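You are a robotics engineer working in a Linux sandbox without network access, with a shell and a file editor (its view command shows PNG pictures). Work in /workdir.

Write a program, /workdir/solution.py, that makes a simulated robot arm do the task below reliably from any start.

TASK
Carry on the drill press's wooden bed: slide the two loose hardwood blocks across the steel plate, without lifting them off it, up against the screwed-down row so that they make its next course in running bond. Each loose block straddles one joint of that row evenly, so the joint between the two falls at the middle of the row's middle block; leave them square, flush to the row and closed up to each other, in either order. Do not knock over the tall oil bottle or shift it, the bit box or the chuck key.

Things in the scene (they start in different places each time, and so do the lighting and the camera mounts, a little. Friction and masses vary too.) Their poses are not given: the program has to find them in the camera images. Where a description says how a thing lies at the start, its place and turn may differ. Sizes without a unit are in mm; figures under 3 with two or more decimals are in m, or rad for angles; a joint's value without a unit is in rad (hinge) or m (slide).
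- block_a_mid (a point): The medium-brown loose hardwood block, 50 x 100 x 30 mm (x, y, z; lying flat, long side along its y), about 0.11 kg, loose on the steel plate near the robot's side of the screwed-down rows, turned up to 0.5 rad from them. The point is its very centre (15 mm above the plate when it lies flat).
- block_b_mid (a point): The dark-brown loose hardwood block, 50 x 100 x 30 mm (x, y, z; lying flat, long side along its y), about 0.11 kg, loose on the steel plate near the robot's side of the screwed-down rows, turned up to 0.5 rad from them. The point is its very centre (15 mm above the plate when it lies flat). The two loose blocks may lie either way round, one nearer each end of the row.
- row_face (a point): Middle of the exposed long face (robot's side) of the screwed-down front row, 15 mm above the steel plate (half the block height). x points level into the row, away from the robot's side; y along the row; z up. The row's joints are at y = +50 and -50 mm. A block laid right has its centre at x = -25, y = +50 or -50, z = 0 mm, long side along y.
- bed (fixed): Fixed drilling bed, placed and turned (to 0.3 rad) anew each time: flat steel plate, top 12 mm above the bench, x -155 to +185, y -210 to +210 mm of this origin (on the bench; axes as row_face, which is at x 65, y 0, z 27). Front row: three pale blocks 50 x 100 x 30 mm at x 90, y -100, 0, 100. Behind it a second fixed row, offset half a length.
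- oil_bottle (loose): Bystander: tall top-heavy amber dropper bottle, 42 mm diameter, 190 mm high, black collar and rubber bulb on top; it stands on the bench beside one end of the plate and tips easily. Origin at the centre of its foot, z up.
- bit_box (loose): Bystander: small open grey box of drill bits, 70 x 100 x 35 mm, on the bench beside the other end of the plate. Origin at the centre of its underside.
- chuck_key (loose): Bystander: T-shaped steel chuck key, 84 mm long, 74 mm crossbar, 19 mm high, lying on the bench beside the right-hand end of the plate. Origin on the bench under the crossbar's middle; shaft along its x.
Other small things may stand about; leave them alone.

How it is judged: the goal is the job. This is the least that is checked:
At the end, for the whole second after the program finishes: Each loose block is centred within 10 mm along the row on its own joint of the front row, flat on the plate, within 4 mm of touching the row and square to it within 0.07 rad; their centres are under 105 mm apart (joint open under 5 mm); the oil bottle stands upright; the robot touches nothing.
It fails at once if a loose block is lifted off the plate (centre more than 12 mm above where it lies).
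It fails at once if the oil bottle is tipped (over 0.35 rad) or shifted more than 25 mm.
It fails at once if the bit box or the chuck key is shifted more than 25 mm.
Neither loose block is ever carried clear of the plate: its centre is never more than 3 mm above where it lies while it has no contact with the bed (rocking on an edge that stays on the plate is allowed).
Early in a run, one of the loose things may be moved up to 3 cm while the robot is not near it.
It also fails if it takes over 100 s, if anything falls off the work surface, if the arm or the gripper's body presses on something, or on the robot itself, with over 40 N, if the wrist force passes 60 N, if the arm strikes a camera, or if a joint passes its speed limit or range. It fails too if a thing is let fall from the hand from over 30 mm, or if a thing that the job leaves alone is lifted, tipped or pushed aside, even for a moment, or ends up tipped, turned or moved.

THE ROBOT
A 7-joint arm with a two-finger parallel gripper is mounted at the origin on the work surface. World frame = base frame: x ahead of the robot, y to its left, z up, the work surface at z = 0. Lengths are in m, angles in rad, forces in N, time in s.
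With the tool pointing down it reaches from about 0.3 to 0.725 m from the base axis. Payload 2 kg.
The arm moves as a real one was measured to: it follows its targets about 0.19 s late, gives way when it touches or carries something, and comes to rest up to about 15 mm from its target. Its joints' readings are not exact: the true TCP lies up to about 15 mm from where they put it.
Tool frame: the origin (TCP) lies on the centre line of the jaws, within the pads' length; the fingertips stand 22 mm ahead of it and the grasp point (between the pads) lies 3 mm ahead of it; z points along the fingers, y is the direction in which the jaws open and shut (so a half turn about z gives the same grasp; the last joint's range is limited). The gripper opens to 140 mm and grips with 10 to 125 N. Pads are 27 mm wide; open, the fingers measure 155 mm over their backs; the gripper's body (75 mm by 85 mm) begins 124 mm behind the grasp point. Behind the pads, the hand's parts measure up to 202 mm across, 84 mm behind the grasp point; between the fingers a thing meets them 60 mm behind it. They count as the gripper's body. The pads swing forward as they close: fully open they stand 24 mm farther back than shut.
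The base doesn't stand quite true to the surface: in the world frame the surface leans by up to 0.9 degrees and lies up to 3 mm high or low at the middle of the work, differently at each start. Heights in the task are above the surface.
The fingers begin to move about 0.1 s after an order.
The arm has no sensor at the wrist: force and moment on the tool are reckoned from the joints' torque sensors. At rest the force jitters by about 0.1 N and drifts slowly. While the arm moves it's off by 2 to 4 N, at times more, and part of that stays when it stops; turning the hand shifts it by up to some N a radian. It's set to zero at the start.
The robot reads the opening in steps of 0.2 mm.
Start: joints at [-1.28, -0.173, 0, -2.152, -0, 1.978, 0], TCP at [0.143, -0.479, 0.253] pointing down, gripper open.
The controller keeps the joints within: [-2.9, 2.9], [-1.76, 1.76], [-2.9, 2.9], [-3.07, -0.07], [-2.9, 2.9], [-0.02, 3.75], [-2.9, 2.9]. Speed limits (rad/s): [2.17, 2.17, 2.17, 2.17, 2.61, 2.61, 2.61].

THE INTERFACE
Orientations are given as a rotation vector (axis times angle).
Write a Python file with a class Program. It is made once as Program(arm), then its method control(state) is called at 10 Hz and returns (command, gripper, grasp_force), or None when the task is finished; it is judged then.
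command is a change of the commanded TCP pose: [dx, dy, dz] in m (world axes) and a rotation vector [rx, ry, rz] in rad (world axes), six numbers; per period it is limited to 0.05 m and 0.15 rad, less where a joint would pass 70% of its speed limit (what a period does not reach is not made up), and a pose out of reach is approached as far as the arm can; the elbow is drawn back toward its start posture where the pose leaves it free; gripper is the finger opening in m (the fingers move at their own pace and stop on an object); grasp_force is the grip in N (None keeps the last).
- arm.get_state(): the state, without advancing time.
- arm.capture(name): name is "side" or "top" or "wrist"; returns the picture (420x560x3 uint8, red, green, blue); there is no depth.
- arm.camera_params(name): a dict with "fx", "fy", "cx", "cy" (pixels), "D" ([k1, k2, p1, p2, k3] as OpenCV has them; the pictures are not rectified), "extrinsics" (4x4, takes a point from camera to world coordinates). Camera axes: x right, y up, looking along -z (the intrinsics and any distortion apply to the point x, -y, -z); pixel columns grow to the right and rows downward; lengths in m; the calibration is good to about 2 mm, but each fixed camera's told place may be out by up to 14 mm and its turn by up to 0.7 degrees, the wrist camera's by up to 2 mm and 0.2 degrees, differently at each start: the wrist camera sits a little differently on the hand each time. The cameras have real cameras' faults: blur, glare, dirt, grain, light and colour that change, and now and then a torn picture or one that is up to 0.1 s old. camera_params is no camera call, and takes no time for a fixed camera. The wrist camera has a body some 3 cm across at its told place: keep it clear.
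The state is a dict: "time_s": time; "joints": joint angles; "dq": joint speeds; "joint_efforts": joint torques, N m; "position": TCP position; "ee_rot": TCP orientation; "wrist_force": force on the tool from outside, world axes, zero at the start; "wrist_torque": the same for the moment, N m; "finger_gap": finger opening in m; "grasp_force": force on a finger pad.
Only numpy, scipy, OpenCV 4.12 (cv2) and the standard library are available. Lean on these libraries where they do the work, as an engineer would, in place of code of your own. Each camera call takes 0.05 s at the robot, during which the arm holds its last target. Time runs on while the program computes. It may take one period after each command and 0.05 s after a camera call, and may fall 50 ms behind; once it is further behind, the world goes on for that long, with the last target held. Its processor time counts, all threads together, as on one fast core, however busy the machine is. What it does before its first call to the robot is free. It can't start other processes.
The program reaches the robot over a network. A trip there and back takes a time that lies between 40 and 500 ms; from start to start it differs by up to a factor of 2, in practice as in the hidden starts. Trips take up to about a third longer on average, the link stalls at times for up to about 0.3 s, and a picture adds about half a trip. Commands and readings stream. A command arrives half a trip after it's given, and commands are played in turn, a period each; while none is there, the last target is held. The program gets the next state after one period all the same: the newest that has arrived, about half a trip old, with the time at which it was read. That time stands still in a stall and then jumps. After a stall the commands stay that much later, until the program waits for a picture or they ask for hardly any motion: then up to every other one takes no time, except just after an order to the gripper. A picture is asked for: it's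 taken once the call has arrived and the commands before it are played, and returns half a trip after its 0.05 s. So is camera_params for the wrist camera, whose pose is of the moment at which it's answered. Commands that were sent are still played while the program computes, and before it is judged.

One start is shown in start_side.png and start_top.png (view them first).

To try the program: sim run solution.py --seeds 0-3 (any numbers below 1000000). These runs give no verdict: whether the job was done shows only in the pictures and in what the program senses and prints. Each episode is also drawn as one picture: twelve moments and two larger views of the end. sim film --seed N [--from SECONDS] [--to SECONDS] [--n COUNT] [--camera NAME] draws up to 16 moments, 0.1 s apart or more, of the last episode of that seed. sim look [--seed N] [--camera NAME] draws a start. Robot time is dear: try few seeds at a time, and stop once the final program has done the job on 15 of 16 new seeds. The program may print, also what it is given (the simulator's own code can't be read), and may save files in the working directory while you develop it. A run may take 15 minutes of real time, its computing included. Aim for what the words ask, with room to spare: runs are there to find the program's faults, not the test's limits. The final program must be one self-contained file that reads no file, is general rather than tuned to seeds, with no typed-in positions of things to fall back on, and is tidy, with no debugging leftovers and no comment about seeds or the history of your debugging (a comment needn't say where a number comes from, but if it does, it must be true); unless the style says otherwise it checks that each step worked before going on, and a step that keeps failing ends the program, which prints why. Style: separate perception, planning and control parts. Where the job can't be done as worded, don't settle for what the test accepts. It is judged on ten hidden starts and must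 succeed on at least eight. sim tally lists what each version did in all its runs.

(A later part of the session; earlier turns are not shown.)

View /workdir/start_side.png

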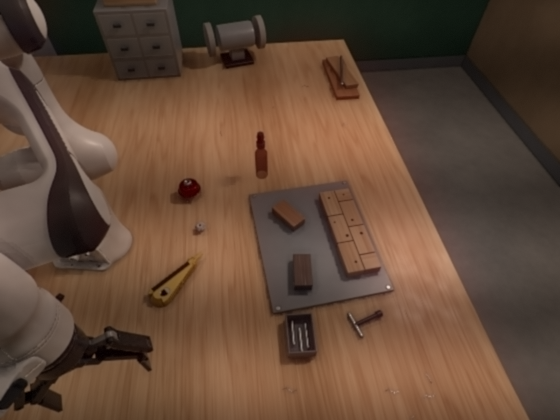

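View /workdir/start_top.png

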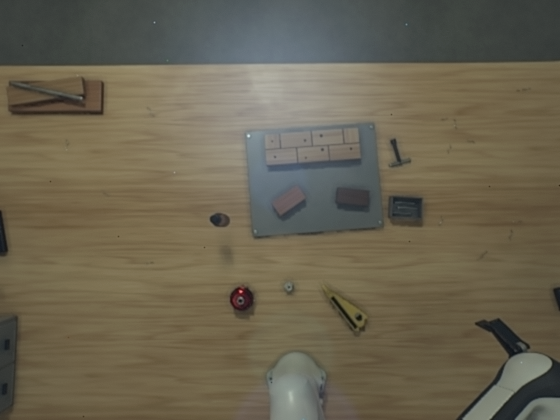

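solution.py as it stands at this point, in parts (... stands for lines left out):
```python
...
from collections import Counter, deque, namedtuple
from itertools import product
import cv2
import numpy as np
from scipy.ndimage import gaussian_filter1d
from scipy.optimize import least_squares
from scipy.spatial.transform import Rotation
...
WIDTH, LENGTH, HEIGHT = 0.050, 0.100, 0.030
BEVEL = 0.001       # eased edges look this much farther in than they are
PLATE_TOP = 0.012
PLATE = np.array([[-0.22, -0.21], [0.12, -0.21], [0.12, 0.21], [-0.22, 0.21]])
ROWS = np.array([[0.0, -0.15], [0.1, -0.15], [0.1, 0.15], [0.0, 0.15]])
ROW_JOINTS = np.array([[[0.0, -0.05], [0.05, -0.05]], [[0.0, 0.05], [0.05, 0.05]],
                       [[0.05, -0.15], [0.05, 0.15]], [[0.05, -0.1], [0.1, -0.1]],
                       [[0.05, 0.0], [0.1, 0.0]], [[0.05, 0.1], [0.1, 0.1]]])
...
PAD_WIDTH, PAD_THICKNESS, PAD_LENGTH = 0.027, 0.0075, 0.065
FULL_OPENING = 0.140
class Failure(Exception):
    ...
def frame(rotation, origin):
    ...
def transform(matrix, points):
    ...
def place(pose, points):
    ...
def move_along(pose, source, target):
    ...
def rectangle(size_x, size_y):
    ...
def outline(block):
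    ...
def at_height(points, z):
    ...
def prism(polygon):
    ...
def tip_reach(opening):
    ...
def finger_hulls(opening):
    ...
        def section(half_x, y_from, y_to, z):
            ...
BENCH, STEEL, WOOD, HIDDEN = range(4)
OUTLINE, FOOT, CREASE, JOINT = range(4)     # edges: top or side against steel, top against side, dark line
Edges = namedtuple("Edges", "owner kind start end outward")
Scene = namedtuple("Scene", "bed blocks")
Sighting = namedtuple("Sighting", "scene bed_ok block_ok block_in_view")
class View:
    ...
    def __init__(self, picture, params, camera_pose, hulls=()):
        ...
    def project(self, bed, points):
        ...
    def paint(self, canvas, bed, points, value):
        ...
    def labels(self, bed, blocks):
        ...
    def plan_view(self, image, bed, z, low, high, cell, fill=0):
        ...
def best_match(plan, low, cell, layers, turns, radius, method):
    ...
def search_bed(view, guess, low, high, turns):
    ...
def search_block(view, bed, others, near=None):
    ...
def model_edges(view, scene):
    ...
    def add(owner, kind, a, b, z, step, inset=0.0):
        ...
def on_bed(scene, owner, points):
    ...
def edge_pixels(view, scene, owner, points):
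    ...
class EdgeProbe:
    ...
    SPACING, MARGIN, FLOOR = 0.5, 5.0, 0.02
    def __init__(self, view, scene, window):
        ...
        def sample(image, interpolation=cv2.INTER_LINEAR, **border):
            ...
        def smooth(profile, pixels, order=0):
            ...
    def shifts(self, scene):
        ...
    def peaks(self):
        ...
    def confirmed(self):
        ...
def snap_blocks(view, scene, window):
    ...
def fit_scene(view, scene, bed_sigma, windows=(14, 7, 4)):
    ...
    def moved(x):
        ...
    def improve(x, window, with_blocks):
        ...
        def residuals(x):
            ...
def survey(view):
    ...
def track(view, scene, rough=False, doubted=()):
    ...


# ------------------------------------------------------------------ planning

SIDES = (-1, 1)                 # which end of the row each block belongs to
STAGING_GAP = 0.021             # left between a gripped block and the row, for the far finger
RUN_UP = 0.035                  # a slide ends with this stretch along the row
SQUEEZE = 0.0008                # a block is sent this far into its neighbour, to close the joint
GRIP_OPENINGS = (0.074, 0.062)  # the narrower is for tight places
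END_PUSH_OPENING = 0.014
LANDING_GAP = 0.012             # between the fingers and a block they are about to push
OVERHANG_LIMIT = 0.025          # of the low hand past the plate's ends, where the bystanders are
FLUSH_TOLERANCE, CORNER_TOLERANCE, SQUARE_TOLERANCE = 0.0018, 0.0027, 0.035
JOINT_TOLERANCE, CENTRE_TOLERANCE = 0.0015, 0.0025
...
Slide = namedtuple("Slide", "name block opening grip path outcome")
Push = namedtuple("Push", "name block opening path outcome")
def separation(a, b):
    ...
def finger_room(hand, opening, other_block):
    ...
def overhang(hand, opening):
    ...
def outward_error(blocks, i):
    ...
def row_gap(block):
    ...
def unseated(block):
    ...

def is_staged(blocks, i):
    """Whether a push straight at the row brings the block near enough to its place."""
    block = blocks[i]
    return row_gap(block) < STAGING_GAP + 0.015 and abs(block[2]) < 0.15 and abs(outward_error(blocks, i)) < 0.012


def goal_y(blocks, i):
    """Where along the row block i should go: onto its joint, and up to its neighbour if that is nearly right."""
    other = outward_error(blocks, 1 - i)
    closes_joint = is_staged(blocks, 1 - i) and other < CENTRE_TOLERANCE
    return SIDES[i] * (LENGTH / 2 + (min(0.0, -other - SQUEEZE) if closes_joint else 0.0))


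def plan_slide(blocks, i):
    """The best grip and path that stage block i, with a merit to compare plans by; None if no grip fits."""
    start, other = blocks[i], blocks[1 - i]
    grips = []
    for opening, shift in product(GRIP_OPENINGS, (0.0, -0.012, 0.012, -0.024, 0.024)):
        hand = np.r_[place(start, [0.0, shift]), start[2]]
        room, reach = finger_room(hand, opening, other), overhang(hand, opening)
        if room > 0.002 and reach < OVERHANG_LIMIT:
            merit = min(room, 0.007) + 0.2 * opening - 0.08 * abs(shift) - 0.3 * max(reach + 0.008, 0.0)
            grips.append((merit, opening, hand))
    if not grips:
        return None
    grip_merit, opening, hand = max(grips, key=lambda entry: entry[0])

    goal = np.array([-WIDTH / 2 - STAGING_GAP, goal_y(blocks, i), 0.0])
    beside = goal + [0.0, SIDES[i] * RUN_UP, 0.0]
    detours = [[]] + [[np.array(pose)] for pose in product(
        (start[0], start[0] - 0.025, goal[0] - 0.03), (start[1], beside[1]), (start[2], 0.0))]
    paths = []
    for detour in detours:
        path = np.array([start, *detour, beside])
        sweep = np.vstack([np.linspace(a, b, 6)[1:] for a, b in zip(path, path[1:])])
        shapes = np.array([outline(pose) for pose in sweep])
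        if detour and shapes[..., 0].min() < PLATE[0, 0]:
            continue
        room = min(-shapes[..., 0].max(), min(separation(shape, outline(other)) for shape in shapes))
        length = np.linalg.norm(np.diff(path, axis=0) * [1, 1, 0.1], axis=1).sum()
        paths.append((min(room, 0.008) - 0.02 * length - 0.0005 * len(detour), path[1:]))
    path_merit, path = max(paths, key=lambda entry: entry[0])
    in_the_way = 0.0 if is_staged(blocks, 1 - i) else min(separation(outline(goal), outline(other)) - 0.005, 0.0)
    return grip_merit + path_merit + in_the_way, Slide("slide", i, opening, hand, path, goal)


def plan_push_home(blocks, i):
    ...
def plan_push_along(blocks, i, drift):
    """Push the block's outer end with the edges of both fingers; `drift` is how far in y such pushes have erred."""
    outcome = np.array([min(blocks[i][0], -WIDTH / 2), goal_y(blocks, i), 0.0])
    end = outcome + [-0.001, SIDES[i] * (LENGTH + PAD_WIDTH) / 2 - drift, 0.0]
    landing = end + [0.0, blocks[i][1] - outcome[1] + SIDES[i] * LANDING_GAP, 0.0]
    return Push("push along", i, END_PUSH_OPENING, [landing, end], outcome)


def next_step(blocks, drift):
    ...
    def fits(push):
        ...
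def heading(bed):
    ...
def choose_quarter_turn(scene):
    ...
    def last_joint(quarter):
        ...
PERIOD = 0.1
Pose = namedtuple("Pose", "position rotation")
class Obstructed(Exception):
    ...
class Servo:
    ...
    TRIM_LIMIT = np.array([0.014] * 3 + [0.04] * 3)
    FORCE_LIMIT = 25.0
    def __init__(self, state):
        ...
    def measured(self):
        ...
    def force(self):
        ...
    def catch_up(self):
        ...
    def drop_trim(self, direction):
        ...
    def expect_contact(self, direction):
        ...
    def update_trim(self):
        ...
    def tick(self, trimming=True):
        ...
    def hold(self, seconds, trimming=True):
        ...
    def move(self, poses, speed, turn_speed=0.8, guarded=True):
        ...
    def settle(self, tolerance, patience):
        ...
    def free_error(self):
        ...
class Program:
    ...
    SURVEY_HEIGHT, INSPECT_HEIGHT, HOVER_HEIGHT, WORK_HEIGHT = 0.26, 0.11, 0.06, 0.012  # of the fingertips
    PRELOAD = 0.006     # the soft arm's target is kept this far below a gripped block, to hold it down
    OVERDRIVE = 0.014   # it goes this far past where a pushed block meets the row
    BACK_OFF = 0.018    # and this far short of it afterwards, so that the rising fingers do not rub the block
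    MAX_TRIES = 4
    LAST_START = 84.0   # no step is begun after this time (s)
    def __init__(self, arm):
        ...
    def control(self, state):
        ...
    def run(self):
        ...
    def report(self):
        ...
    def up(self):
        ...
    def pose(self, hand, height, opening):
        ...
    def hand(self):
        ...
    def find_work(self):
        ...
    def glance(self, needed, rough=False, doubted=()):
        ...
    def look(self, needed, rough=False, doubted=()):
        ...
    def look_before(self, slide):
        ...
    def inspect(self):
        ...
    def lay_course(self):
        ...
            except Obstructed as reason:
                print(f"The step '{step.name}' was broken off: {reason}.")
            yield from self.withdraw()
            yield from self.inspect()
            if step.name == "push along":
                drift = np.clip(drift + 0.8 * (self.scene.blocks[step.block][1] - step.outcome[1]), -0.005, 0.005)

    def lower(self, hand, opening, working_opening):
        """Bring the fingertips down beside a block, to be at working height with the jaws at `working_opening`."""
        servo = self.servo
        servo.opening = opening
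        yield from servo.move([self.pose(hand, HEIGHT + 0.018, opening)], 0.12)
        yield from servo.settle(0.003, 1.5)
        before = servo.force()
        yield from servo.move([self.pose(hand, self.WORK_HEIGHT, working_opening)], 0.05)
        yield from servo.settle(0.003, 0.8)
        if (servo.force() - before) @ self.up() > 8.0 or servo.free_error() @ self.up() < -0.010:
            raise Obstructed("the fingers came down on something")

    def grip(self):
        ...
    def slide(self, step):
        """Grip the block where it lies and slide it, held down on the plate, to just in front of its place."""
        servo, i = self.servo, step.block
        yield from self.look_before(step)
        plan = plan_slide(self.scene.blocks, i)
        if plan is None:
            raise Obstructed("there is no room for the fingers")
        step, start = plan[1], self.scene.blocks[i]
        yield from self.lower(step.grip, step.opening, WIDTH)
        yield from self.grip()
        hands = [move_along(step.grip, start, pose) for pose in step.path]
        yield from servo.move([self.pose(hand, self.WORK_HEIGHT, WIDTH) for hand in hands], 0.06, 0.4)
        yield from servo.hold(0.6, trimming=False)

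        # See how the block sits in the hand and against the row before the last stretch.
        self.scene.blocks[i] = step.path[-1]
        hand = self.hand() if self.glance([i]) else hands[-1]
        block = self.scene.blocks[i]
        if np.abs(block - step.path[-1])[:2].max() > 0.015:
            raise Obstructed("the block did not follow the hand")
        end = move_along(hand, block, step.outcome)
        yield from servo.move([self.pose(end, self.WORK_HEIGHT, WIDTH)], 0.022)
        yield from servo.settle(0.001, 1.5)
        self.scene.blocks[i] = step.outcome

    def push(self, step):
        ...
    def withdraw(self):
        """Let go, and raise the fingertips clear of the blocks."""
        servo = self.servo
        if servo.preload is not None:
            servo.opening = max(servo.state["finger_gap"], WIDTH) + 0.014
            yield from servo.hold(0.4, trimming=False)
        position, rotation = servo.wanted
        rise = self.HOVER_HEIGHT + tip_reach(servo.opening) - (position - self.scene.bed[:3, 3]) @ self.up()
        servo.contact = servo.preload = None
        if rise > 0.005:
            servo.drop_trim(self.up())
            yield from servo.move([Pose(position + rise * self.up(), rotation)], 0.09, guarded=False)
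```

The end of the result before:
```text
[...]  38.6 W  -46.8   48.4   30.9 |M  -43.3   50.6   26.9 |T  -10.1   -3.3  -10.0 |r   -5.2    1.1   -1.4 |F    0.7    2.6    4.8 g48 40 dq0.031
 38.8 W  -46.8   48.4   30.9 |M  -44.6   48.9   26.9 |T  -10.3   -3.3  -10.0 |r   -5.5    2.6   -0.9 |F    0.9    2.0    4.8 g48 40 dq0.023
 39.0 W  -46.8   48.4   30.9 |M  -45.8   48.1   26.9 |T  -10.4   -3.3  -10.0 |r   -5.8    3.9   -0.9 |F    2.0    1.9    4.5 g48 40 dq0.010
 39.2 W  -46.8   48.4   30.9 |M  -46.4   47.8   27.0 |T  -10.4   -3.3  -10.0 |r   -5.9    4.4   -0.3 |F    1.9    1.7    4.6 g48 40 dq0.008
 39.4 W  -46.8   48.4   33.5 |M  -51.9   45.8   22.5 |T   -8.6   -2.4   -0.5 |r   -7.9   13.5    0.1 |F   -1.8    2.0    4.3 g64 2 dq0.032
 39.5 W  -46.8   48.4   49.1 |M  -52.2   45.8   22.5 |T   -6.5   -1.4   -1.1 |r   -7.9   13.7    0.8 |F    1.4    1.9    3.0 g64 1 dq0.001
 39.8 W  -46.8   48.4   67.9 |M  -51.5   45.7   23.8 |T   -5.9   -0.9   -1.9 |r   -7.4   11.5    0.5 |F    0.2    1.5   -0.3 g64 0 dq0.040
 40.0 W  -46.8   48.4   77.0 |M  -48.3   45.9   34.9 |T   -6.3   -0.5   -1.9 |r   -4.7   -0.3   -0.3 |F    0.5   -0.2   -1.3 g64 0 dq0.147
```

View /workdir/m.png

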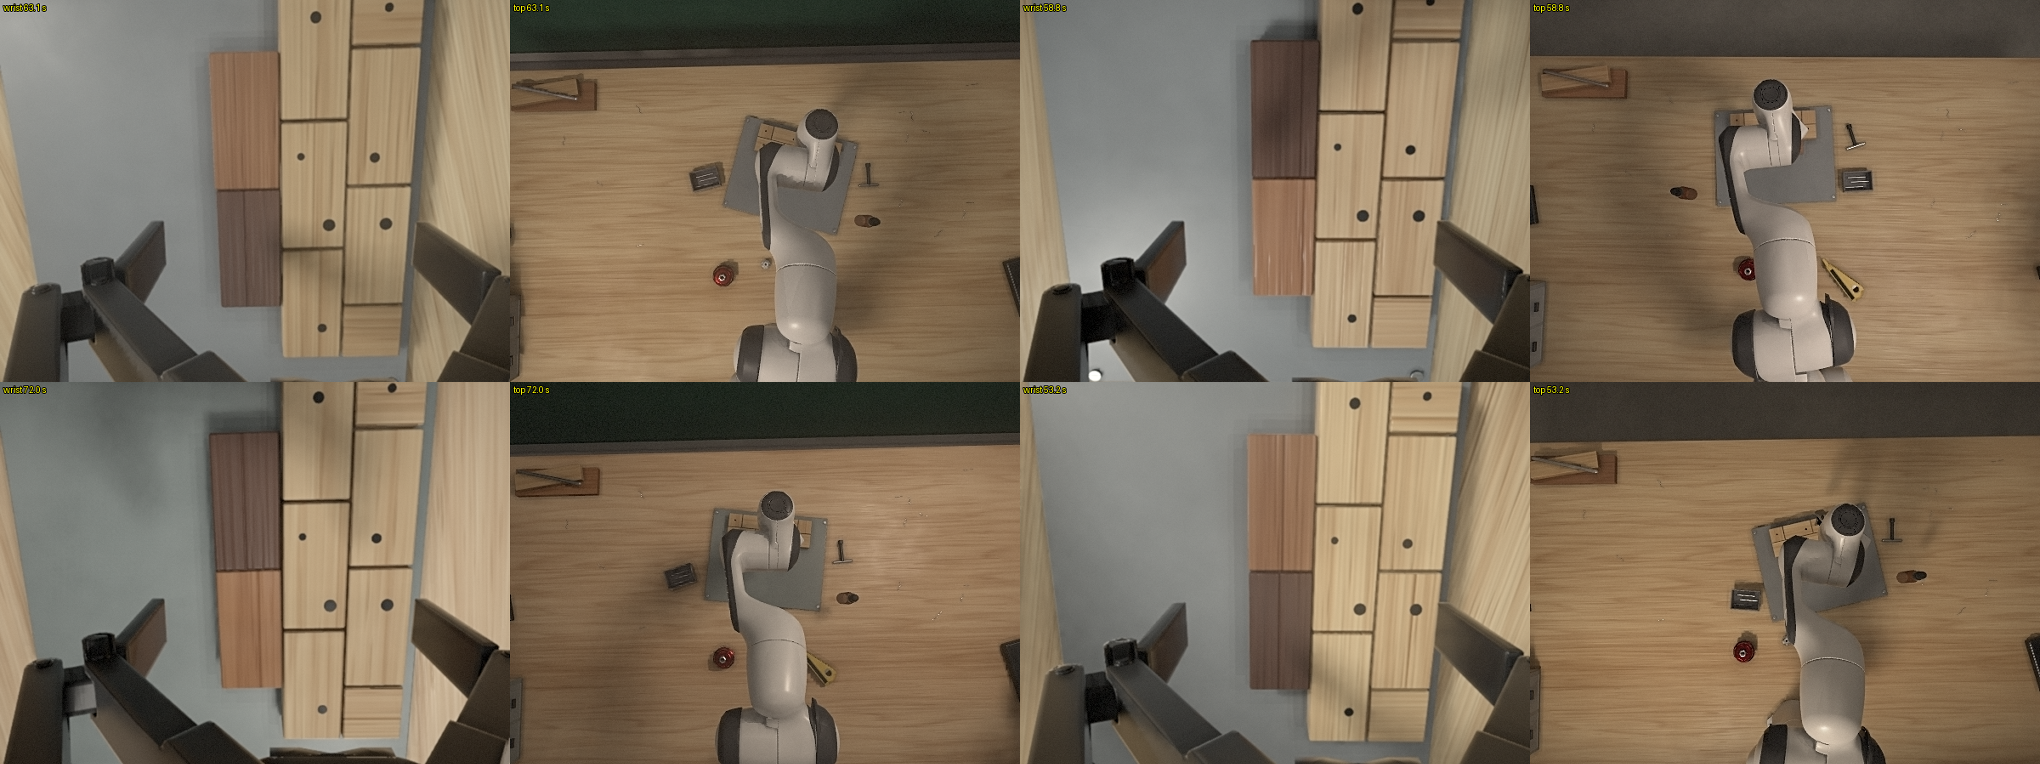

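```bash
cd /workdir; python3 - <<'E'
s=open('solution.py').read()
def rep(a,b):
    global s
    assert s.count(a)==1,(s.count(a),a)
    s=s.replace(a,b)
rep("SQUEEZE = 0.0008 ","SQUEEZE = 0.0012 ")
rep('''        end = move_along(hand, block, step.outcome)
''','''        end = move_along(hand, block, step.outcome)
        self.drop_level_trim()
''')
rep('''            servo.opening = max(servo.state["finger_gap"], WIDTH) + 0.014
''','''            servo.opening = max(servo.state["finger_gap"], WIDTH) + 0.016
            self.drop_level_trim()
''')
rep('''    def lower(self''','''    def drop_level_trim(self):
        """Forget the trim that made up for a gripped block's drag, as the drag is about to change."""
        for direction in self.scene.bed[:3, :2].T:
            self.servo.drop_trim(direction)

    def lower(self''')
open('solution.py','w').write(s)
E
cat > mc.py <<'E'
import solution as S,numpy as np,collections,time
np.set_printoptions(precision=3,suppress=True)
rng=np.random.default_rng(1);C=collections.Counter();n=0
while n<700:
    b=[np.array([rng.uniform(-.175,-.055),s*rng.uniform(.02,.15),rng.uniform(-.75,.75)]) for s in(-1,1)]
    def ok(m): return S.separation(*map(S.outline,b))>m and all(S.separation(S.outline(x),S.ROWS)>m for x in b)
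    if not ok(.012) or any(abs(S.outline(x)[:,1]).max()>.21 or S.outline(x)[:,0].min()<-.22 for x in b): continue
    dist=n%2
    if dist:
        a=rng.uniform(0,7);b[rng.integers(2)][:2]+=.03*np.array([np.cos(a),np.sin(a)])
        if not ok(.001): continue
    n+=1;b0=[x.copy() for x in b];seq=[];hit=False
    try:
        for k in range(9):
            st=S.next_step(b,0.)
            if st is None: break
            i=st.block;seq.append(st.name)
            pts=[b[i],*(st.path if st.name=='slide' else []),st.outcome]
            m=min(min(S.separation(S.outline(p),S.outline(b[1-i])),S.separation(S.outline(p),S.ROWS)) for u,v in zip(pts,pts[1:]) for p in np.linspace(u,v,12))
            if m<-.003: hit=True
            b[i]=st.outcome.copy()
    except S.Failure as e: seq.append(str(e)); print(b0,seq)
    if hit: print('hit',b0,seq)
    C[dist,tuple(seq),hit]+=1
for k,v in sorted(C.items()): print(v,k)
E
python3 mc.py; (cat solution.py devtail.py; echo "choose_quarter_turn=lambda s:np.pi/2") > devq.py; sim run devq.py --seeds 104
```

```text
hit [array([-0.149, -0.103,  0.458]), array([-0.029,  0.039, -0.027])] ['slide', 'push home', 'push home', 'push along', 'push along', 'push along', 'push along', 'push along', 'push along']
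[array([-0.032, -0.135,  0.08 ]), array([-0.092,  0.066,  0.057])] ['slide', 'push home', 'push home', 'a block cannot be pushed into place without coming near the bystanders']
1 (0, ('push home', 'slide', 'push home', 'push along'), False)
349 (0, ('slide', 'push home', 'slide', 'push home'), False)
1 (1, ('push home', 'slide', 'push home'), False)
1 (1, ('push home', 'slide', 'push home', 'push along'), False)
1 (1, ('slide', 'push home', 'push home', 'a block cannot be pushed into place without coming near the bystanders'), False)
1 (1, ('slide', 'push home', 'push home', 'push along'), False)
1 (1, ('slide', 'push home', 'push home', 'push along', 'push along', 'push along', 'push along', 'push along', 'push along'), True)
345 (1, ('slide', 'push home', 'slide', 'push home'), False)
seed 104: ran (55.92 s, 1.31 s of it while the program computed)
  peaks (forces smoothed over 0.04 s; joint_speed as a share of its limit): {'wrist_N': 5.93, 'joint_speed': 0.23}
  printed:
      4.6 look 1 [1 1] [ 0.7195 -0.013   0.011 ] [-0.008  0.015 -0.237] [-136.3 -140.9  122.8] [-166.   128.7  -54.9] lag 4.0
    4.6 slide 0 0.074 1 [-0.1363 -0.1409  0.1228] [-0.046 -0.05   0.   ]
      7.6 look 1 [1 0] [ 0.7173 -0.0048  0.0084] [-0.008  0.013 -0.231] [-134.5 -140.2  121.5] [-166.   128.7  -54.9] lag 4.0
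      13.2 look 1 [1 0] [ 0.718  -0.0038  0.0103] [-0.012  0.01  -0.233] [-45.8 -86.9  22. ] [-166.   128.7  -54.9] lag 4.8
      18.8 look 1 [1 0] [ 0.7192 -0.0063  0.0109] [-0.012  0.014 -0.234] [-47.5 -49.9  -1.8] [-166.   128.7  -54.9] lag 4.8
    18.8 push 0 push home [-0.025 -0.05   0.   ] [ 0.0013 -0.0407  0.    ]
      28.2 look 1 [1 0] [ 0.7193 -0.0065  0.0117] [-0.014  0.012 -0.233] [-25.4 -51.4  -2.1] [-166.   128.7  -54.9] lag 4.8
    28.2 slide 1 0.074 1 [-0.166   0.1287 -0.0549] [-0.046   0.0474  0.    ]
      30.5 look 1 [0 1] [ 0.7198 -0.0043  0.0147] [-0.013  0.011 -0.232] [-25.4 -51.4  -2.1] [-166.5  128.7  -52. ] lag 4.4
      37.4 look 1 [0 1] [ 0.7197 -0.0037  0.0129] [-0.014  0.011 -0.23 ] [-25.4 -51.4  -2.1] [-40.   84.    1.1] lag 4.2
      43.8 look 1 [1 1] [ 0.7189 -0.0064  0.0119] [-0.015  0.008 -0.234] [-25.1 -52.5  -0.1] [-46.4  47.4   0.5] lag 4.2
    43.8 push 1 push home [-0.025  0.05   0.   ] [ 0.0033 -0.0405 -0.    ]
      53.5 look 1 [1 1] [ 0.7192 -0.0065  0.0114] [-0.014  0.011 -0.234] [-25.2 -52.8  -1.8] [-25.2  48.6  -2.4] lag 4.2
    Course laid: centres at y = -52.8 and 48.6 mm, 0.2 and 0.2 mm from the row, turned -0.002 and -0.002 rad.
    data/run_7904043702.pkl
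seed 104 drawn, picture: /workdir/pics/film_16_104.png
1 run
```

```bash
cd /workdir; python3 - <<'E'
s=open('solution.py').read()
def rep(a,b):
    global s
    assert s.count(a)==1,(s.count(a),a)
    s=s.replace(a,b)
a=s.index("def goal_y");b=s.index("def plan_slide")
s=s[:a]+'''def goal_y(blocks, i, follow=0.005):
    """Where along the row block i should go: onto its joint, and up to a neighbour less than `follow` too far out."""
    other = outward_error(blocks, 1 - i)
    closes_joint = is_staged(blocks, 1 - i) and other < follow
    return SIDES[i] * (LENGTH / 2 + (min(0.0, -other - SQUEEZE) if closes_joint else -SQUEEZE / 2))


'''+s[b:]
rep("-WIDTH / 2), goal_y(blocks, i), 0.0])","-WIDTH / 2), goal_y(blocks, i, CENTRE_TOLERANCE), 0.0])")
open('solution.py','w').write(s)
E
cat solution.py
```

```bash
cd /workdir; cat > lift.py <<'E'
import pickle,glob,numpy as np
for f in sorted(glob.glob('data/run_*.pkl')):
    L=pickle.load(open(f,'rb'))['log'];seg=[];out=[]
    for k,l in enumerate(L):
        if l['st']['grasp_force']>20 and l['pre'] is not None: seg.append(k)
        elif len(seg)>5:
            ks=seg[3:-1];F=np.array([L[j]['st']['wrist_force'][2] for j in ks]);z=np.array([L[j]['st']['position'][2] for j in ks])
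            below=np.array([L[j]['st']['position'][2]-L[j-4]['want'][2]-L[j-4]['trim'][2] for j in ks])
            out.append('Fz %.1f..%.1f dz %.1f target below by %.1f..%.1f'%(F.min(),F.max(),np.ptp(z)*1e3,below.min()*1e3,below.max()*1e3));seg=[]
    print(f[-8:],*out,sep=' | ')
E
python3 lift.py
```

```text
"""Lay the two loose blocks as the next course of the drill press's wooden bed.

Each block is gripped across its width and slid, pressed down on the plate, to
just in front of its place; the shut fingers then push it home against the row.
The wrist camera checks every step, and what is still out is pushed right.

Bed frame: origin on the plate under the middle of the row's face, x into the
row, y along it, z up.  A block's pose is (x, y, turn) in that frame.
"""
from collections import Counter, deque, namedtuple
from itertools import product

import cv2
import numpy as np
from scipy.ndimage import gaussian_filter1d
from scipy.optimize import least_squares
from scipy.spatial.transform import Rotation

# The work (m).
WIDTH, LENGTH, HEIGHT = 0.050, 0.100, 0.030
BEVEL = 0.001       # eased edges look this much farther in than they are
PLATE_TOP = 0.012
PLATE = np.array([[-0.22, -0.21], [0.12, -0.21], [0.12, 0.21], [-0.22, 0.21]])
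ROWS = np.array([[0.0, -0.15], [0.1, -0.15], [0.1, 0.15], [0.0, 0.15]])
ROW_JOINTS = np.array([[[0.0, -0.05], [0.05, -0.05]], [[0.0, 0.05], [0.05, 0.05]],
                       [[0.05, -0.15], [0.05, 0.15]], [[0.05, -0.1], [0.1, -0.1]],
                       [[0.05, 0.0], [0.1, 0.0]], [[0.05, 0.1], [0.1, 0.1]]])

# The hand (m).
PAD_WIDTH, PAD_THICKNESS, PAD_LENGTH = 0.027, 0.0075, 0.065
FULL_OPENING = 0.140


class Failure(Exception):
    """The job cannot go on; the message says why."""


# ------------------------------------------------------------------ geometry

def frame(rotation, origin):
    matrix = np.eye(4)
    matrix[:3, :3], matrix[:3, 3] = rotation.as_matrix(), origin
    return matrix


def transform(matrix, points):
    return np.asarray(points) @ matrix[:3, :3].T + matrix[:3, 3]


def place(pose, points):
    """Planar points moved by the pose (x, y, turn)."""
    c, s = np.cos(pose[2]), np.sin(pose[2])
    return np.asarray(points) @ np.array([[c, s], [-s, c]]) + pose[:2]


def move_along(pose, source, target):
    """Where `pose` ends up if it is fixed to a body that goes from pose `source` to pose `target`."""
    turn = target[2] - source[2]
    return np.r_[place((*target[:2], turn), pose[:2] - source[:2]), pose[2] + turn]


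def rectangle(size_x, size_y):
    return np.array([[-1, -1], [1, -1], [1, 1], [-1, 1]]) * [size_x / 2, size_y / 2]


def outline(block):
    return place(block, rectangle(WIDTH, LENGTH))


def at_height(points, z):
    return np.column_stack([points, np.broadcast_to(z, len(points))])


def prism(polygon):
    return np.vstack([at_height(polygon, 0.0), at_height(polygon, HEIGHT)])


def tip_reach(opening):
    """How far the fingertips stand ahead of the TCP; they draw back as the jaws open."""
    return 0.022 - 0.024 * (opening / FULL_OPENING) ** 2


def finger_hulls(opening):
    """Convex point sets (tool frame) that enclose the fingers and their links."""
    tip, inner = tip_reach(opening), opening / 2
    root = tip - PAD_LENGTH
    for side in (-1, 1):
        def section(half_x, y_from, y_to, z):
            return [(x, side * y, z) for x in (-half_x, half_x) for y in (y_from, y_to)]
        yield np.array(section(0.016, inner - 0.003, inner + 0.010, tip + 0.002)
                       + section(0.016, inner - 0.003, inner + 0.012, root))
        yield np.array(section(0.016, inner + 0.002, inner + 0.045, root + 0.012)
                       + section(0.020, 0.008, 0.075, -0.145))


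# ---------------------------------------------------------------- perception

BENCH, STEEL, WOOD, HIDDEN = range(4)
OUTLINE, FOOT, CREASE, JOINT = range(4)     # edges: top or side against steel, top against side, dark line
Edges = namedtuple("Edges", "owner kind start end outward")
Scene = namedtuple("Scene", "bed blocks")
Sighting = namedtuple("Sighting", "scene bed_ok block_ok block_in_view")


class View:
    """One undistorted picture, the pose it was taken from and what the hand hides in it."""

    def __init__(self, picture, params, camera_pose, hulls=()):
        self.K = np.array([[params["fx"], 0, params["cx"]], [0, params["fy"], params["cy"]], [0, 0, 1]])
        self.position = camera_pose[:3, 3]
        self.from_world = np.diag([1.0, -1.0, -1.0, 1.0]) @ np.linalg.inv(camera_pose)
        if np.any(params["D"]):
            picture = cv2.undistort(picture, self.K, np.asarray(params["D"], float))
        self.colour = cv2.GaussianBlur(picture.astype(np.float32), (0, 0), 0.7)
        self.level = float(np.median(self.colour)) + 1.0
        log = np.log(self.colour + 0.08 * self.level + 1.0)
        # High on wood, low on steel, and nearly the same in light and in shadow.
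        self.warmth = log @ np.float32([1.0, -0.3, -0.7])
        self.hidden = np.zeros(picture.shape[:2], np.uint8)
        for hull in hulls:
            self.paint(self.hidden, np.eye(4), hull, 1)

    def project(self, bed, points):
        rays = transform(self.from_world @ bed, points) @ self.K.T
        return rays[:, :2] / np.maximum(rays[:, 2:], 1e-3)

    def paint(self, canvas, bed, points, value):
        hull = cv2.convexHull(np.round(self.project(bed, points)).astype(np.int32))
        cv2.fillConvexPoly(canvas, hull, value)

    def labels(self, bed, blocks):
        """What each pixel would show if the scene were as given."""
        canvas = np.full_like(self.hidden, BENCH)
        self.paint(canvas, bed, at_height(PLATE, 0.0), STEEL)
        for polygon in [ROWS] + [outline(block) for block in blocks]:
            self.paint(canvas, bed, prism(polygon), WOOD)
        canvas[self.hidden > 0] = HIDDEN
        return canvas

    def plan_view(self, image, bed, z, low, high, cell, fill=0):
        """The image laid out on the level z of the bed frame; columns run along x."""
        cells = np.array([[cell, 0, low[0]], [0, cell, low[1]], [0, 0, z], [0, 0, 1]])
        homography = self.K @ (self.from_world @ bed)[:3] @ cells
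        size = tuple(int(n) for n in np.round(np.subtract(high, low) / cell))
        return cv2.warpPerspective(image, homography, size, borderValue=fill,
                                   flags=cv2.INTER_LINEAR | cv2.WARP_INVERSE_MAP)


def best_match(plan, low, cell, layers, turns, radius, method):
    """Pose (x, y, turn) at which a template of (polygon, value) layers fits a plan view best."""
    half = int(radius / cell)
    best_score, best_pose = -np.inf, None
    for turn in turns:
        template = np.zeros((2 * half + 1, 2 * half + 1), np.float32)
        for polygon, value in layers:
            corners = 16 * (place((0, 0, turn), polygon) / cell + half)
            cv2.fillConvexPoly(template, np.round(corners).astype(np.int32), value, shift=4)
        _, score, _, where = cv2.minMaxLoc(cv2.matchTemplate(plan, template, method))
        if score > best_score:
            best_score, best_pose = score, np.r_[low + (np.array(where) + half) * cell, turn]
    return best_pose, best_score


def search_bed(view, guess, low, high, turns):
    """Rough bed frame from the pattern of steel and wood; low and high bound it in the guess's frame."""
    cell, radius = 0.004, 0.30
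    centre = PLATE.mean(axis=0)
    low, high = low + centre - radius, high + centre + radius
    seen = view.plan_view(1 - view.hidden, guess, 0.0, low, high, cell) > 0
    plan = view.plan_view(view.warmth, guess, 0.0, low, high, cell)
    steel, wood = np.percentile(plan[seen], [5, 70])
    plan = np.where(seen, np.clip(2 * (plan - steel) / (wood - steel) - 1, -1, 1), 0).astype(np.float32)
    layers = [((PLATE - centre) * 1.15, 1.0), (PLATE - centre, -1.0), (ROWS - centre, 1.0)]
    pose, _ = best_match(plan, low, cell, layers, turns, radius, cv2.TM_CCORR)
    origin = place(pose, -centre)
    return guess @ frame(Rotation.from_euler("z", pose[2]), [*origin, 0.0])


def search_block(view, bed, others, near=None):
    """Rough pose of a block on the steel that the other blocks leave free."""
    cell, radius = 0.002, 0.07
    free = view.labels(bed, others) == STEEL
    free = cv2.erode(free.astype(np.uint8), np.ones((5, 5), np.uint8)) > 0
    if not free.any():
        return near
    excess = view.warmth - np.median(view.warmth[free])
    scale = max(0.3 * np.percentile(excess[free], 98), 0.05)
    woodness = np.where(free, np.clip(excess / scale - 0.6, -0.6, 1.0), 0).astype(np.float32)
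    if near is None:
        low, high = PLATE[0], np.array([-WIDTH / 2, PLATE[2, 1]])
    else:
        low, high = near[:2] - 0.05, near[:2] + 0.05
    low, high = low - radius, high + radius
    plan = view.plan_view(woodness, bed, HEIGHT / 2, low, high, cell)
    layers = [(rectangle(WIDTH + 0.025, LENGTH + 0.025), -0.4), (rectangle(WIDTH, LENGTH), 1.0)]
    return best_match(plan, low, cell, layers, np.arange(-1.02, 1.03, 0.06), radius, cv2.TM_CCORR)[0]


def model_edges(view, scene):
    """Short pieces of the scene's level edges, each in its owner's frame (0 the bed, then the blocks)."""
    eye = transform(np.linalg.inv(scene.bed), view.position)
    pieces = []

    def add(owner, kind, a, b, z, step, inset=0.0):
        count = max(2, round(np.linalg.norm(b - a) / step))
        marks = a + np.linspace(0.05, 0.95, count + 1)[:, None] * (b - a)
        outward = np.array([b[1] - a[1], a[0] - b[0], 0.0]) / np.linalg.norm(b - a)
        marks -= inset * outward[:2]
        pieces.extend((owner, kind, [*p, z], [*q, z], outward) for p, q in zip(marks, marks[1:]))

    for a, b in zip(np.roll(PLATE, -1, axis=0), PLATE):
        add(0, OUTLINE, a, b, 0.0, 0.02, -1.5 * BEVEL)
    for a, b in ROW_JOINTS:
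        add(0, JOINT, a, b, HEIGHT, 0.015)
    boxes = [(0, ROWS, np.zeros(3))]
    boxes += [(i + 1, rectangle(WIDTH, LENGTH), block) for i, block in enumerate(scene.blocks)]
    for owner, polygon, pose in boxes:
        for a, b in zip(polygon, np.roll(polygon, -1, axis=0)):
            p, q = place(pose, [a, b])
            in_front = (eye[:2] - p) @ [q[1] - p[1], p[0] - q[0]] / np.linalg.norm(q - p)
            side_shows = view.K[0, 0] * in_front * HEIGHT / eye[2] ** 2 > 2.5     # pixels
            step = 0.011 if owner else 0.016
            add(owner, CREASE if side_shows else OUTLINE, a, b, HEIGHT, step, BEVEL / 2)
            if side_shows:
                add(owner, FOOT, a, b, 0.0, step, BEVEL)
    edges = Edges(*(np.array(column) for column in zip(*pieces)))

    # Where wood meets wood there is a groove rather than an edge.
    beyond = on_bed(scene, edges.owner, (edges.start + edges.end) / 2 + 0.005 * edges.outward)[:, :2]
    abutting = np.zeros(len(beyond), bool)
    for _, polygon, pose in boxes:
        local = place((0, 0, -pose[2]), beyond - pose[:2])
        abutting |= ((local > polygon[0]) & (local < polygon[2])).all(axis=1)
    return Edges(*(column[~abutting | (edges.kind == JOINT)] for column in edges))


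def on_bed(scene, owner, points):
    """Points given in their owners' frames, in the bed frame."""
    poses = np.vstack([np.zeros(3), *scene.blocks])[owner]
    c, s = np.cos(poses[:, 2]), np.sin(poses[:, 2])
    x, y, z = points.T
    return np.column_stack([poses[:, 0] + c * x - s * y, poses[:, 1] + s * x + c * y, z])


def edge_pixels(view, scene, owner, points):
    return view.project(scene.bed, on_bed(scene, owner, points))


class EdgeProbe:
    """How much the picture looks like each visible piece of edge, up to `window` pixels either side of it."""

    SPACING, MARGIN, FLOOR = 0.5, 5.0, 0.02

    def __init__(self, view, scene, window):
        edges = model_edges(view, scene)
        points = (edges.start + edges.end) / 2
        start, end, middle, outside = (edge_pixels(view, scene, edges.owner, p) for p in
                                       (edges.start, edges.end, points, points + 0.003 * edges.outward))
        normal = (end - start)[:, ::-1] * [1, -1]
        normal /= np.linalg.norm(normal, axis=1, keepdims=True)
        normal *= np.sign(np.sum((outside - middle) * normal, axis=1))[:, None]
        offsets = np.arange(-window - self.MARGIN, window + self.MARGIN + 0.1, self.SPACING)
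        along = start[:, None] + np.linspace(0, 1, 9)[:, None] * (end - start)[:, None]
        grid = (along[:, :, None] + offsets[:, None] * normal[:, None, None]).astype(np.float32)

        def sample(image, interpolation=cv2.INTER_LINEAR, **border):
            values = cv2.remap(image, grid.reshape(len(grid), -1, 2), None, interpolation, **border)
            return values.reshape(*grid.shape[:3], -1)

        def smooth(profile, pixels, order=0):
            return gaussian_filter1d(profile, pixels / self.SPACING, axis=1, order=order) / self.SPACING ** order

        label_image = view.labels(scene.bed, scene.blocks)
        labels = sample(label_image, cv2.INTER_NEAREST, borderValue=HIDDEN)[..., 0]
        clear = (labels != HIDDEN).all(axis=1)
        on_steel = (labels[:, :, np.searchsorted(offsets, self.MARGIN)] == STEEL).all(axis=1)
        visible = clear[:, np.abs(offsets) <= 3].all(axis=1) & (on_steel | (edges.kind >= CREASE))

        # Brightness places an edge sharply; warmth tells it from the edge of a shadow or a streak of grain.
        colour = sample(view.colour, borderMode=cv2.BORDER_REPLICATE).mean(axis=1)
        colour /= smooth(colour.mean(axis=2, keepdims=True), 3.0) + 0.3 * view.level
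        warmth = sample(view.warmth, borderMode=cv2.BORDER_REPLICATE).mean(axis=1)[..., 0]
        steel = view.warmth[label_image == STEEL]
        step = np.linalg.norm(smooth(colour, 0.5, 1), axis=2)
        cooling = np.maximum(-smooth(warmth, 3.0, 1), 0)
        leaves_wood = np.minimum(cooling / np.maximum(0.65 * cooling.max(axis=1, keepdims=True), 0.012), 1) ** 2
        on_wood = np.clip((np.roll(smooth(warmth, 1.5), 6, axis=1) - (np.median(steel) if steel.size else 0)) / 0.15, 0, 1)
        valley = np.maximum(3 * smooth(colour.mean(axis=2), 1.6, 2), 0)
        response = np.choose(edges.kind[:, None], [step * leaves_wood, step * leaves_wood, step * on_wood, valley])

        inside = np.abs(offsets) <= window
        self.view, self.window, self.offsets = view, window, offsets[inside]
        self.response = (response * clear)[visible][:, inside]
        self.edges = Edges(*(column[visible] for column in edges))
        self.points, self.middle, self.normal = points[visible], middle[visible], normal[visible]
        self.weight = np.array([1.0, 0.4, 0.6, 1.0])[self.edges.kind]

    def shifts(self, scene):
        """Where across each profile the scene puts its piece of edge."""
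        return np.sum((edge_pixels(self.view, scene, self.edges.owner, self.points) - self.middle) * self.normal, axis=1)

    def peaks(self):
        """The likeliest place of each piece, and whether it was found at all."""
        response = self.response
        crest = (response[:, 1:-1] >= response[:, :-2]) & (response[:, 1:-1] > response[:, 2:])
        merit = crest * response[:, 1:-1] * np.exp(-0.5 * (self.offsets[1:-1] / self.window) ** 2)
        rows, best = np.arange(len(response)), merit.argmax(axis=1) + 1
        before, top, after = (response[rows, best + k] for k in (-1, 0, 1))
< truncated lines 309-647 >
...= 0.0
        if self.contact is not None:
            into = 0.0 if self.preload is None else 0.4 * (self.preload - (offset + self.trim[:3]) @ self.contact)
            change[:3] += (into - change[:3] @ self.contact) * self.contact
        self.trim = np.clip(self.trim + change, -self.TRIM_LIMIT, self.TRIM_LIMIT)

    def tick(self, trimming=True):
        if self.state["time_s"] > self.last_read:
            self.loads.append(np.linalg.norm(self.force()))
            if trimming:
                self.update_trim()
        self.last_read = self.state["time_s"]
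        self.history.appendleft((self.wanted, self.trim))
        target = Pose(self.wanted.position + self.trim[:3], Rotation.from_rotvec(self.trim[3:]) * self.wanted.rotation)
        command = np.r_[target.position - self.sent.position, (target.rotation * self.sent.rotation.inv()).as_rotvec()]
        self.sent = target
        return command, self.opening, self.grip

    def hold(self, seconds, trimming=True):
        for _ in range(round(seconds / PERIOD)):
            yield self.tick(trimming)

    def move(self, poses, speed, turn_speed=0.8, guarded=True):
        """One smooth move through the poses, at the given mean speeds."""
        poses = [self.wanted, *poses]
        legs = [(a, b.position - a.position, (b.rotation * a.rotation.inv()).as_rotvec()) for a, b in zip(poses, poses[1:])]
        times = np.cumsum([0] + [max(np.linalg.norm(shift) / speed, np.linalg.norm(turn) / turn_speed, 1e-3)
                                 for _, shift, turn in legs])
        for u in np.linspace(0, 1, max(3, int(np.ceil(times[-1] / PERIOD)) + 1) + 1)[1:]:
            progress = np.interp(u * u * (3 - 2 * u) * times[-1], times, np.arange(len(times)))
            leg = min(int(progress), len(legs) - 1)
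            (start, shift, turn), part = legs[leg], progress - leg
            self.wanted = Pose(start.position + part * shift, Rotation.from_rotvec(part * turn) * start.rotation)
            if guarded and min(self.loads) > self.FORCE_LIMIT:
                raise Obstructed("the hand met a large force")
            yield self.tick()

    def settle(self, tolerance, patience):
        """Wait for the arm to arrive, then up to `patience` s for it to be within the tolerance."""
        yield from self.hold(self.lag * PERIOD)
        for _ in range(round(patience / PERIOD)):
            if np.linalg.norm(self.free_error()) < tolerance:
                return
            yield self.tick()

    def free_error(self):
        error = self.wanted.position - self.measured().position
        return error if self.contact is None else error - (error @ self.contact) * self.contact


class Program:
    """Looks, asks the planner for a step, does it, and looks again."""

    SURVEY_HEIGHT, INSPECT_HEIGHT, HOVER_HEIGHT, WORK_HEIGHT = 0.26, 0.11, 0.06, 0.012  # of the fingertips
    PRELOAD = 0.006     # the soft arm's target is kept this far below a gripped block, to hold it down
    OVERDRIVE = 0.014   # it goes this far past where a pushed block meets the row
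    BACK_OFF = 0.018    # and this far short of it afterwards, so that the rising fingers do not rub the block
    MAX_TRIES = 4
    LAST_START = 84.0   # no step is begun after this time (s)

    def __init__(self, arm):
        self.arm = arm
        self.servo = self.scene = self.wrist = self.hand_eye = self.quarter_turn = None
        # The arm's readings err differently at different heights, so the bed seems to shift as the hand goes down.
        self.seen_from = None           # TCP height of the latest look
        self.high_look = None           # TCP height and bed origin of the first look
        self.slant = np.zeros(3)        # seeming shift of the bed per metre of height
        self.job = self.run()

    def control(self, state):
        if self.servo is None:
            self.servo = Servo(state)
        self.servo.state = state
        return next(self.job, None)

    def run(self):
        try:
            yield from self.find_work()
            yield from self.lay_course()
            print(f"Course laid: {self.report()}.")
        except (Failure, Obstructed) as reason:
            print(f"Stopped: {reason}.")
            if self.scene is not None:
                yield from self.withdraw()
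        yield from self.servo.hold(0.5, trimming=False)

    def report(self):
        a, b = self.scene.blocks
        return (f"centres at y = {1e3 * a[1]:.1f} and {1e3 * b[1]:.1f} mm, {1e3 * row_gap(a):.1f} and "
                f"{1e3 * row_gap(b):.1f} mm from the row, turned {a[2]:.3f} and {b[2]:.3f} rad")

    # Between the bed frame and the arm's own.

    def up(self):
        return self.scene.bed[:3, 2]

    def pose(self, hand, height, opening):
        """TCP pose for a hand pose on the bed, with the fingertips at the given height."""
        bed = self.scene.bed
        rotation = Rotation.from_matrix(bed[:3, :3]) * Rotation.from_euler("ZX", [hand[2] + self.quarter_turn, np.pi])
        position = transform(bed, [hand[0], hand[1], height + tip_reach(opening)])
        if self.seen_from is not None:
            position += self.slant * (position[2] - self.seen_from)
        return Pose(position, rotation)

    def hand(self):
        """The hand's present pose on the bed."""
        now = self.servo.measured()
        tool = np.linalg.inv(self.scene.bed) @ frame(now.rotation, now.position)
        return np.r_[tool[:2, 3], (heading(tool) - self.quarter_turn + np.pi) % (2 * np.pi) - np.pi]

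    # Looking.

    def find_work(self):
        top = self.arm.camera_params("top")
        for _ in range(self.MAX_TRIES):
            self.scene = survey(View(self.arm.capture("top"), top, np.asarray(top["extrinsics"])))
            if self.scene is not None:
                break
        else:
            raise Failure("the overhead camera does not find the bed")
        self.wrist = self.arm.camera_params("wrist")
        start = self.servo.measured()
        self.hand_eye = np.linalg.inv(frame(start.rotation, start.position)) @ self.wrist["extrinsics"]
        self.quarter_turn = choose_quarter_turn(self.scene)

        over = self.pose((-0.07, 0.0, 0.0), self.SURVEY_HEIGHT, FULL_OPENING)
        yaw = (heading(start.rotation.as_matrix()) + heading(self.scene.bed) + self.quarter_turn) / 2
        halfway = Pose((start.position + over.position) / 2 + [0, 0, 0.025], Rotation.from_euler("ZX", [yaw, np.pi]))
        yield from self.servo.move([halfway, over], 0.22)
        yield from self.look([], rough=True)
        self.high_look = self.seen_from, self.scene.bed[:3, 3]

    def glance(self, needed, rough=False, doubted=()):
        """Update the scene from one wrist picture; returns whether the bed and the needed blocks were seen."""
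        servo = self.servo
        picture = self.arm.capture("wrist")
        servo.state = self.arm.get_state()
        servo.catch_up()
        now = servo.measured()
        tool = frame(now.rotation, now.position)
        hulls = [transform(tool, hull) for hull in finger_hulls(servo.state["finger_gap"])]
        sighting = track(View(picture, self.wrist, tool @ self.hand_eye, hulls), self.scene, rough, doubted)
        if sighting.bed_ok:
            self.scene, self.seen_from = sighting.scene, now.position[2]
        return sighting.bed_ok and all(sighting.block_ok[i] for i in needed)

    def look(self, needed, rough=False, doubted=()):
        """Glance twice from here if need be, then from other places higher up."""
        servo = self.servo
        yield from servo.hold(0.6, trimming=False)
        if self.glance(needed, rough, doubted) or self.glance(needed, rough, doubted):
            return
        y = np.mean([self.scene.blocks[i][1] for i in needed] or [0.0]) / 2
        for x, turn in ((-0.04, 0.15), (-0.10, -0.15)):
            height = self.SURVEY_HEIGHT if rough else self.SURVEY_HEIGHT - 0.06
            yield from servo.move([self.pose((x, y, turn), height, servo.opening)], 0.14)
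            servo.opening = FULL_OPENING
            yield from servo.hold(0.6, trimming=False)
            if self.glance(needed, True, doubted):
                return
        raise Failure("the wrist camera does not find the bed and the blocks")

    def look_before(self, slide):
        """Look closely at a block about to be gripped; it may have been moved since it was last seen."""
        self.servo.opening = GRIP_OPENINGS[0] + 0.01
        yield from self.servo.move([self.pose(slide.grip, self.HOVER_HEIGHT, self.servo.opening)], 0.14)
        yield from self.look([slide.block], doubted=[slide.block])

    def inspect(self):
        """Look at the course from straight above, where no side face blurs the blocks' outlines."""
        camera = place((0, 0, self.quarter_turn), self.hand_eye[:2, 3] * [1, -1])
        hand = (-WIDTH / 2 - camera[0], -0.2 * camera[1], 0.0)
        if overhang(self.hand(), FULL_OPENING) < 0.0:
            self.servo.opening = FULL_OPENING
        yield from self.servo.move([self.pose(hand, self.INSPECT_HEIGHT, FULL_OPENING)], 0.14)
        self.servo.opening = FULL_OPENING
        yield from self.look([i for i in range(2) if is_staged(self.scene.blocks, i)])
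        height, origin = self.high_look
        if height - self.seen_from > 0.1:
            self.slant = np.clip((origin - self.scene.bed[:3, 3]) / (height - self.seen_from), -0.06, 0.06) * [1, 1, 0]

    # Acting.

    def lay_course(self):
        tries, drift = Counter(), 0.0
        if not isinstance(next_step(self.scene.blocks, drift), Slide):
            yield from self.inspect()
        while (step := next_step(self.scene.blocks, drift)) is not None:
            tries[step.name, step.block] += 1
            if tries[step.name, step.block] > self.MAX_TRIES:
                raise Failure(f"the step '{step.name}' keeps failing, with {self.report()}")
            if self.servo.state["time_s"] > self.LAST_START:
                raise Failure(f"out of time, with {self.report()}")
            try:
                yield from self.slide(step) if isinstance(step, Slide) else self.push(step)
            except Obstructed as reason:
                print(f"The step '{step.name}' was broken off: {reason}.")
            yield from self.withdraw()
            yield from self.inspect()
            if step.name == "push along":
                drift = np.clip(drift + 0.8 * (self.scene.blocks[step.block][1] - step.outcome[1]), -0.005, 0.005)

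    def drop_level_trim(self):
        """Forget the trim that made up for a gripped block's drag, as the drag is about to change."""
        for direction in self.scene.bed[:3, :2].T:
            self.servo.drop_trim(direction)

    def lower(self, hand, opening, working_opening):
        """Bring the fingertips down beside a block, to be at working height with the jaws at `working_opening`."""
        servo = self.servo
        servo.opening = opening
        yield from servo.move([self.pose(hand, HEIGHT + 0.018, opening)], 0.12)
        yield from servo.settle(0.003, 1.5)
        before = servo.force()
        yield from servo.move([self.pose(hand, self.WORK_HEIGHT, working_opening)], 0.05)
        yield from servo.settle(0.003, 0.8)
        if (servo.force() - before) @ self.up() > 8.0 or servo.free_error() @ self.up() < -0.010:
            raise Obstructed("the fingers came down on something")

    def grip(self):
        """Shut the jaws on the block and start to hold it down on the plate."""
        servo = self.servo
        servo.contact, servo.preload = -self.up(), self.PRELOAD
        for _ in range(round(servo.lag) + 22):
            servo.opening = max(servo.opening - (0.006 if servo.opening > WIDTH + 0.01 else 0.003), WIDTH - 0.015)
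            yield servo.tick()
            if servo.state["grasp_force"] > 20.0 and abs(servo.state["finger_gap"] - WIDTH) < 0.005:
                return
        raise Obstructed("the block is not squarely between the pads")

    def slide(self, step):
        """Grip the block where it lies and slide it, held down on the plate, to just in front of its place."""
        servo, i = self.servo, step.block
        yield from self.look_before(step)
        plan = plan_slide(self.scene.blocks, i)
        if plan is None:
            raise Obstructed("there is no room for the fingers")
        step, start = plan[1], self.scene.blocks[i]
        yield from self.lower(step.grip, step.opening, WIDTH)
        yield from self.grip()
        hands = [move_along(step.grip, start, pose) for pose in step.path]
        yield from servo.move([self.pose(hand, self.WORK_HEIGHT, WIDTH) for hand in hands], 0.06, 0.4)
        yield from servo.hold(0.6, trimming=False)

        # See how the block sits in the hand and against the row before the last stretch.
        self.scene.blocks[i] = step.path[-1]
        hand = self.hand() if self.glance([i]) else hands[-1]
        block = self.scene.blocks[i]
        if np.abs(block - step.path[-1])[:2].max() > 0.015:
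            raise Obstructed("the block did not follow the hand")
        end = move_along(hand, block, step.outcome)
        self.drop_level_trim()
        yield from servo.move([self.pose(end, self.WORK_HEIGHT, WIDTH)], 0.022)
        yield from servo.settle(0.001, 1.5)
        self.scene.blocks[i] = step.outcome

    def push(self, step):
        """Push the block along the step's path and back away from it."""
        servo = self.servo
        yield from self.lower(step.path[0], step.opening, step.opening)
        poses = [self.pose(hand, self.WORK_HEIGHT, step.opening) for hand in step.path]
        ahead = poses[1].position - poses[0].position
        ahead /= np.linalg.norm(ahead)
        end = poses[-1]
        if step.name == "push home":
            servo.expect_contact(ahead)
            yield from servo.move(poses[1:] + [Pose(end.position + self.OVERDRIVE * ahead, end.rotation)], 0.025)
            yield from servo.hold(0.5)
        else:
            yield from servo.move([end], 0.012)
            yield from servo.settle(0.001, 1.5)
            servo.expect_contact(ahead)
        self.scene.blocks[step.block] = step.outcome
        yield from servo.move([Pose(end.position - self.BACK_OFF * ahead, end.rotation)], 0.06, guarded=False)
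        yield from servo.hold(0.2)

    def withdraw(self):
        """Let go, and raise the fingertips clear of the blocks."""
        servo = self.servo
        if servo.preload is not None:
            servo.opening = max(servo.state["finger_gap"], WIDTH) + 0.016
            self.drop_level_trim()
            yield from servo.hold(0.4, trimming=False)
        position, rotation = servo.wanted
        rise = self.HOVER_HEIGHT + tip_reach(servo.opening) - (position - self.scene.bed[:3, 3]) @ self.up()
        servo.contact = servo.preload = None
        if rise > 0.005:
            servo.drop_trim(self.up())
            yield from servo.move([Pose(position + rise * self.up(), rotation)], 0.09, guarded=False)
```

```text
3217.pkl | Fz 2.4..6.2 dz 0.9 target below by 5.1..6.8 | Fz 2.5..6.4 dz 0.9 target below by 4.5..7.2
4059.pkl | Fz 2.4..7.7 dz 1.6 target below by 5.3..7.1 | Fz 2.6..6.6 dz 1.6 target below by 4.9..6.8
1986.pkl | Fz 3.2..7.8 dz 0.6 target below by 5.3..6.5 | Fz 3.6..5.7 dz 0.8 target below by 4.9..7.1
7221.pkl | Fz 2.5..5.3 dz 0.4 target below by 4.9..6.7 | Fz 1.8..5.2 dz 0.7 target below by 3.5..7.1
3702.pkl | Fz 2.2..5.1 dz 0.6 target below by 5.2..7.0 | Fz 1.8..6.6 dz 1.5 target below by 5.1..6.5
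```

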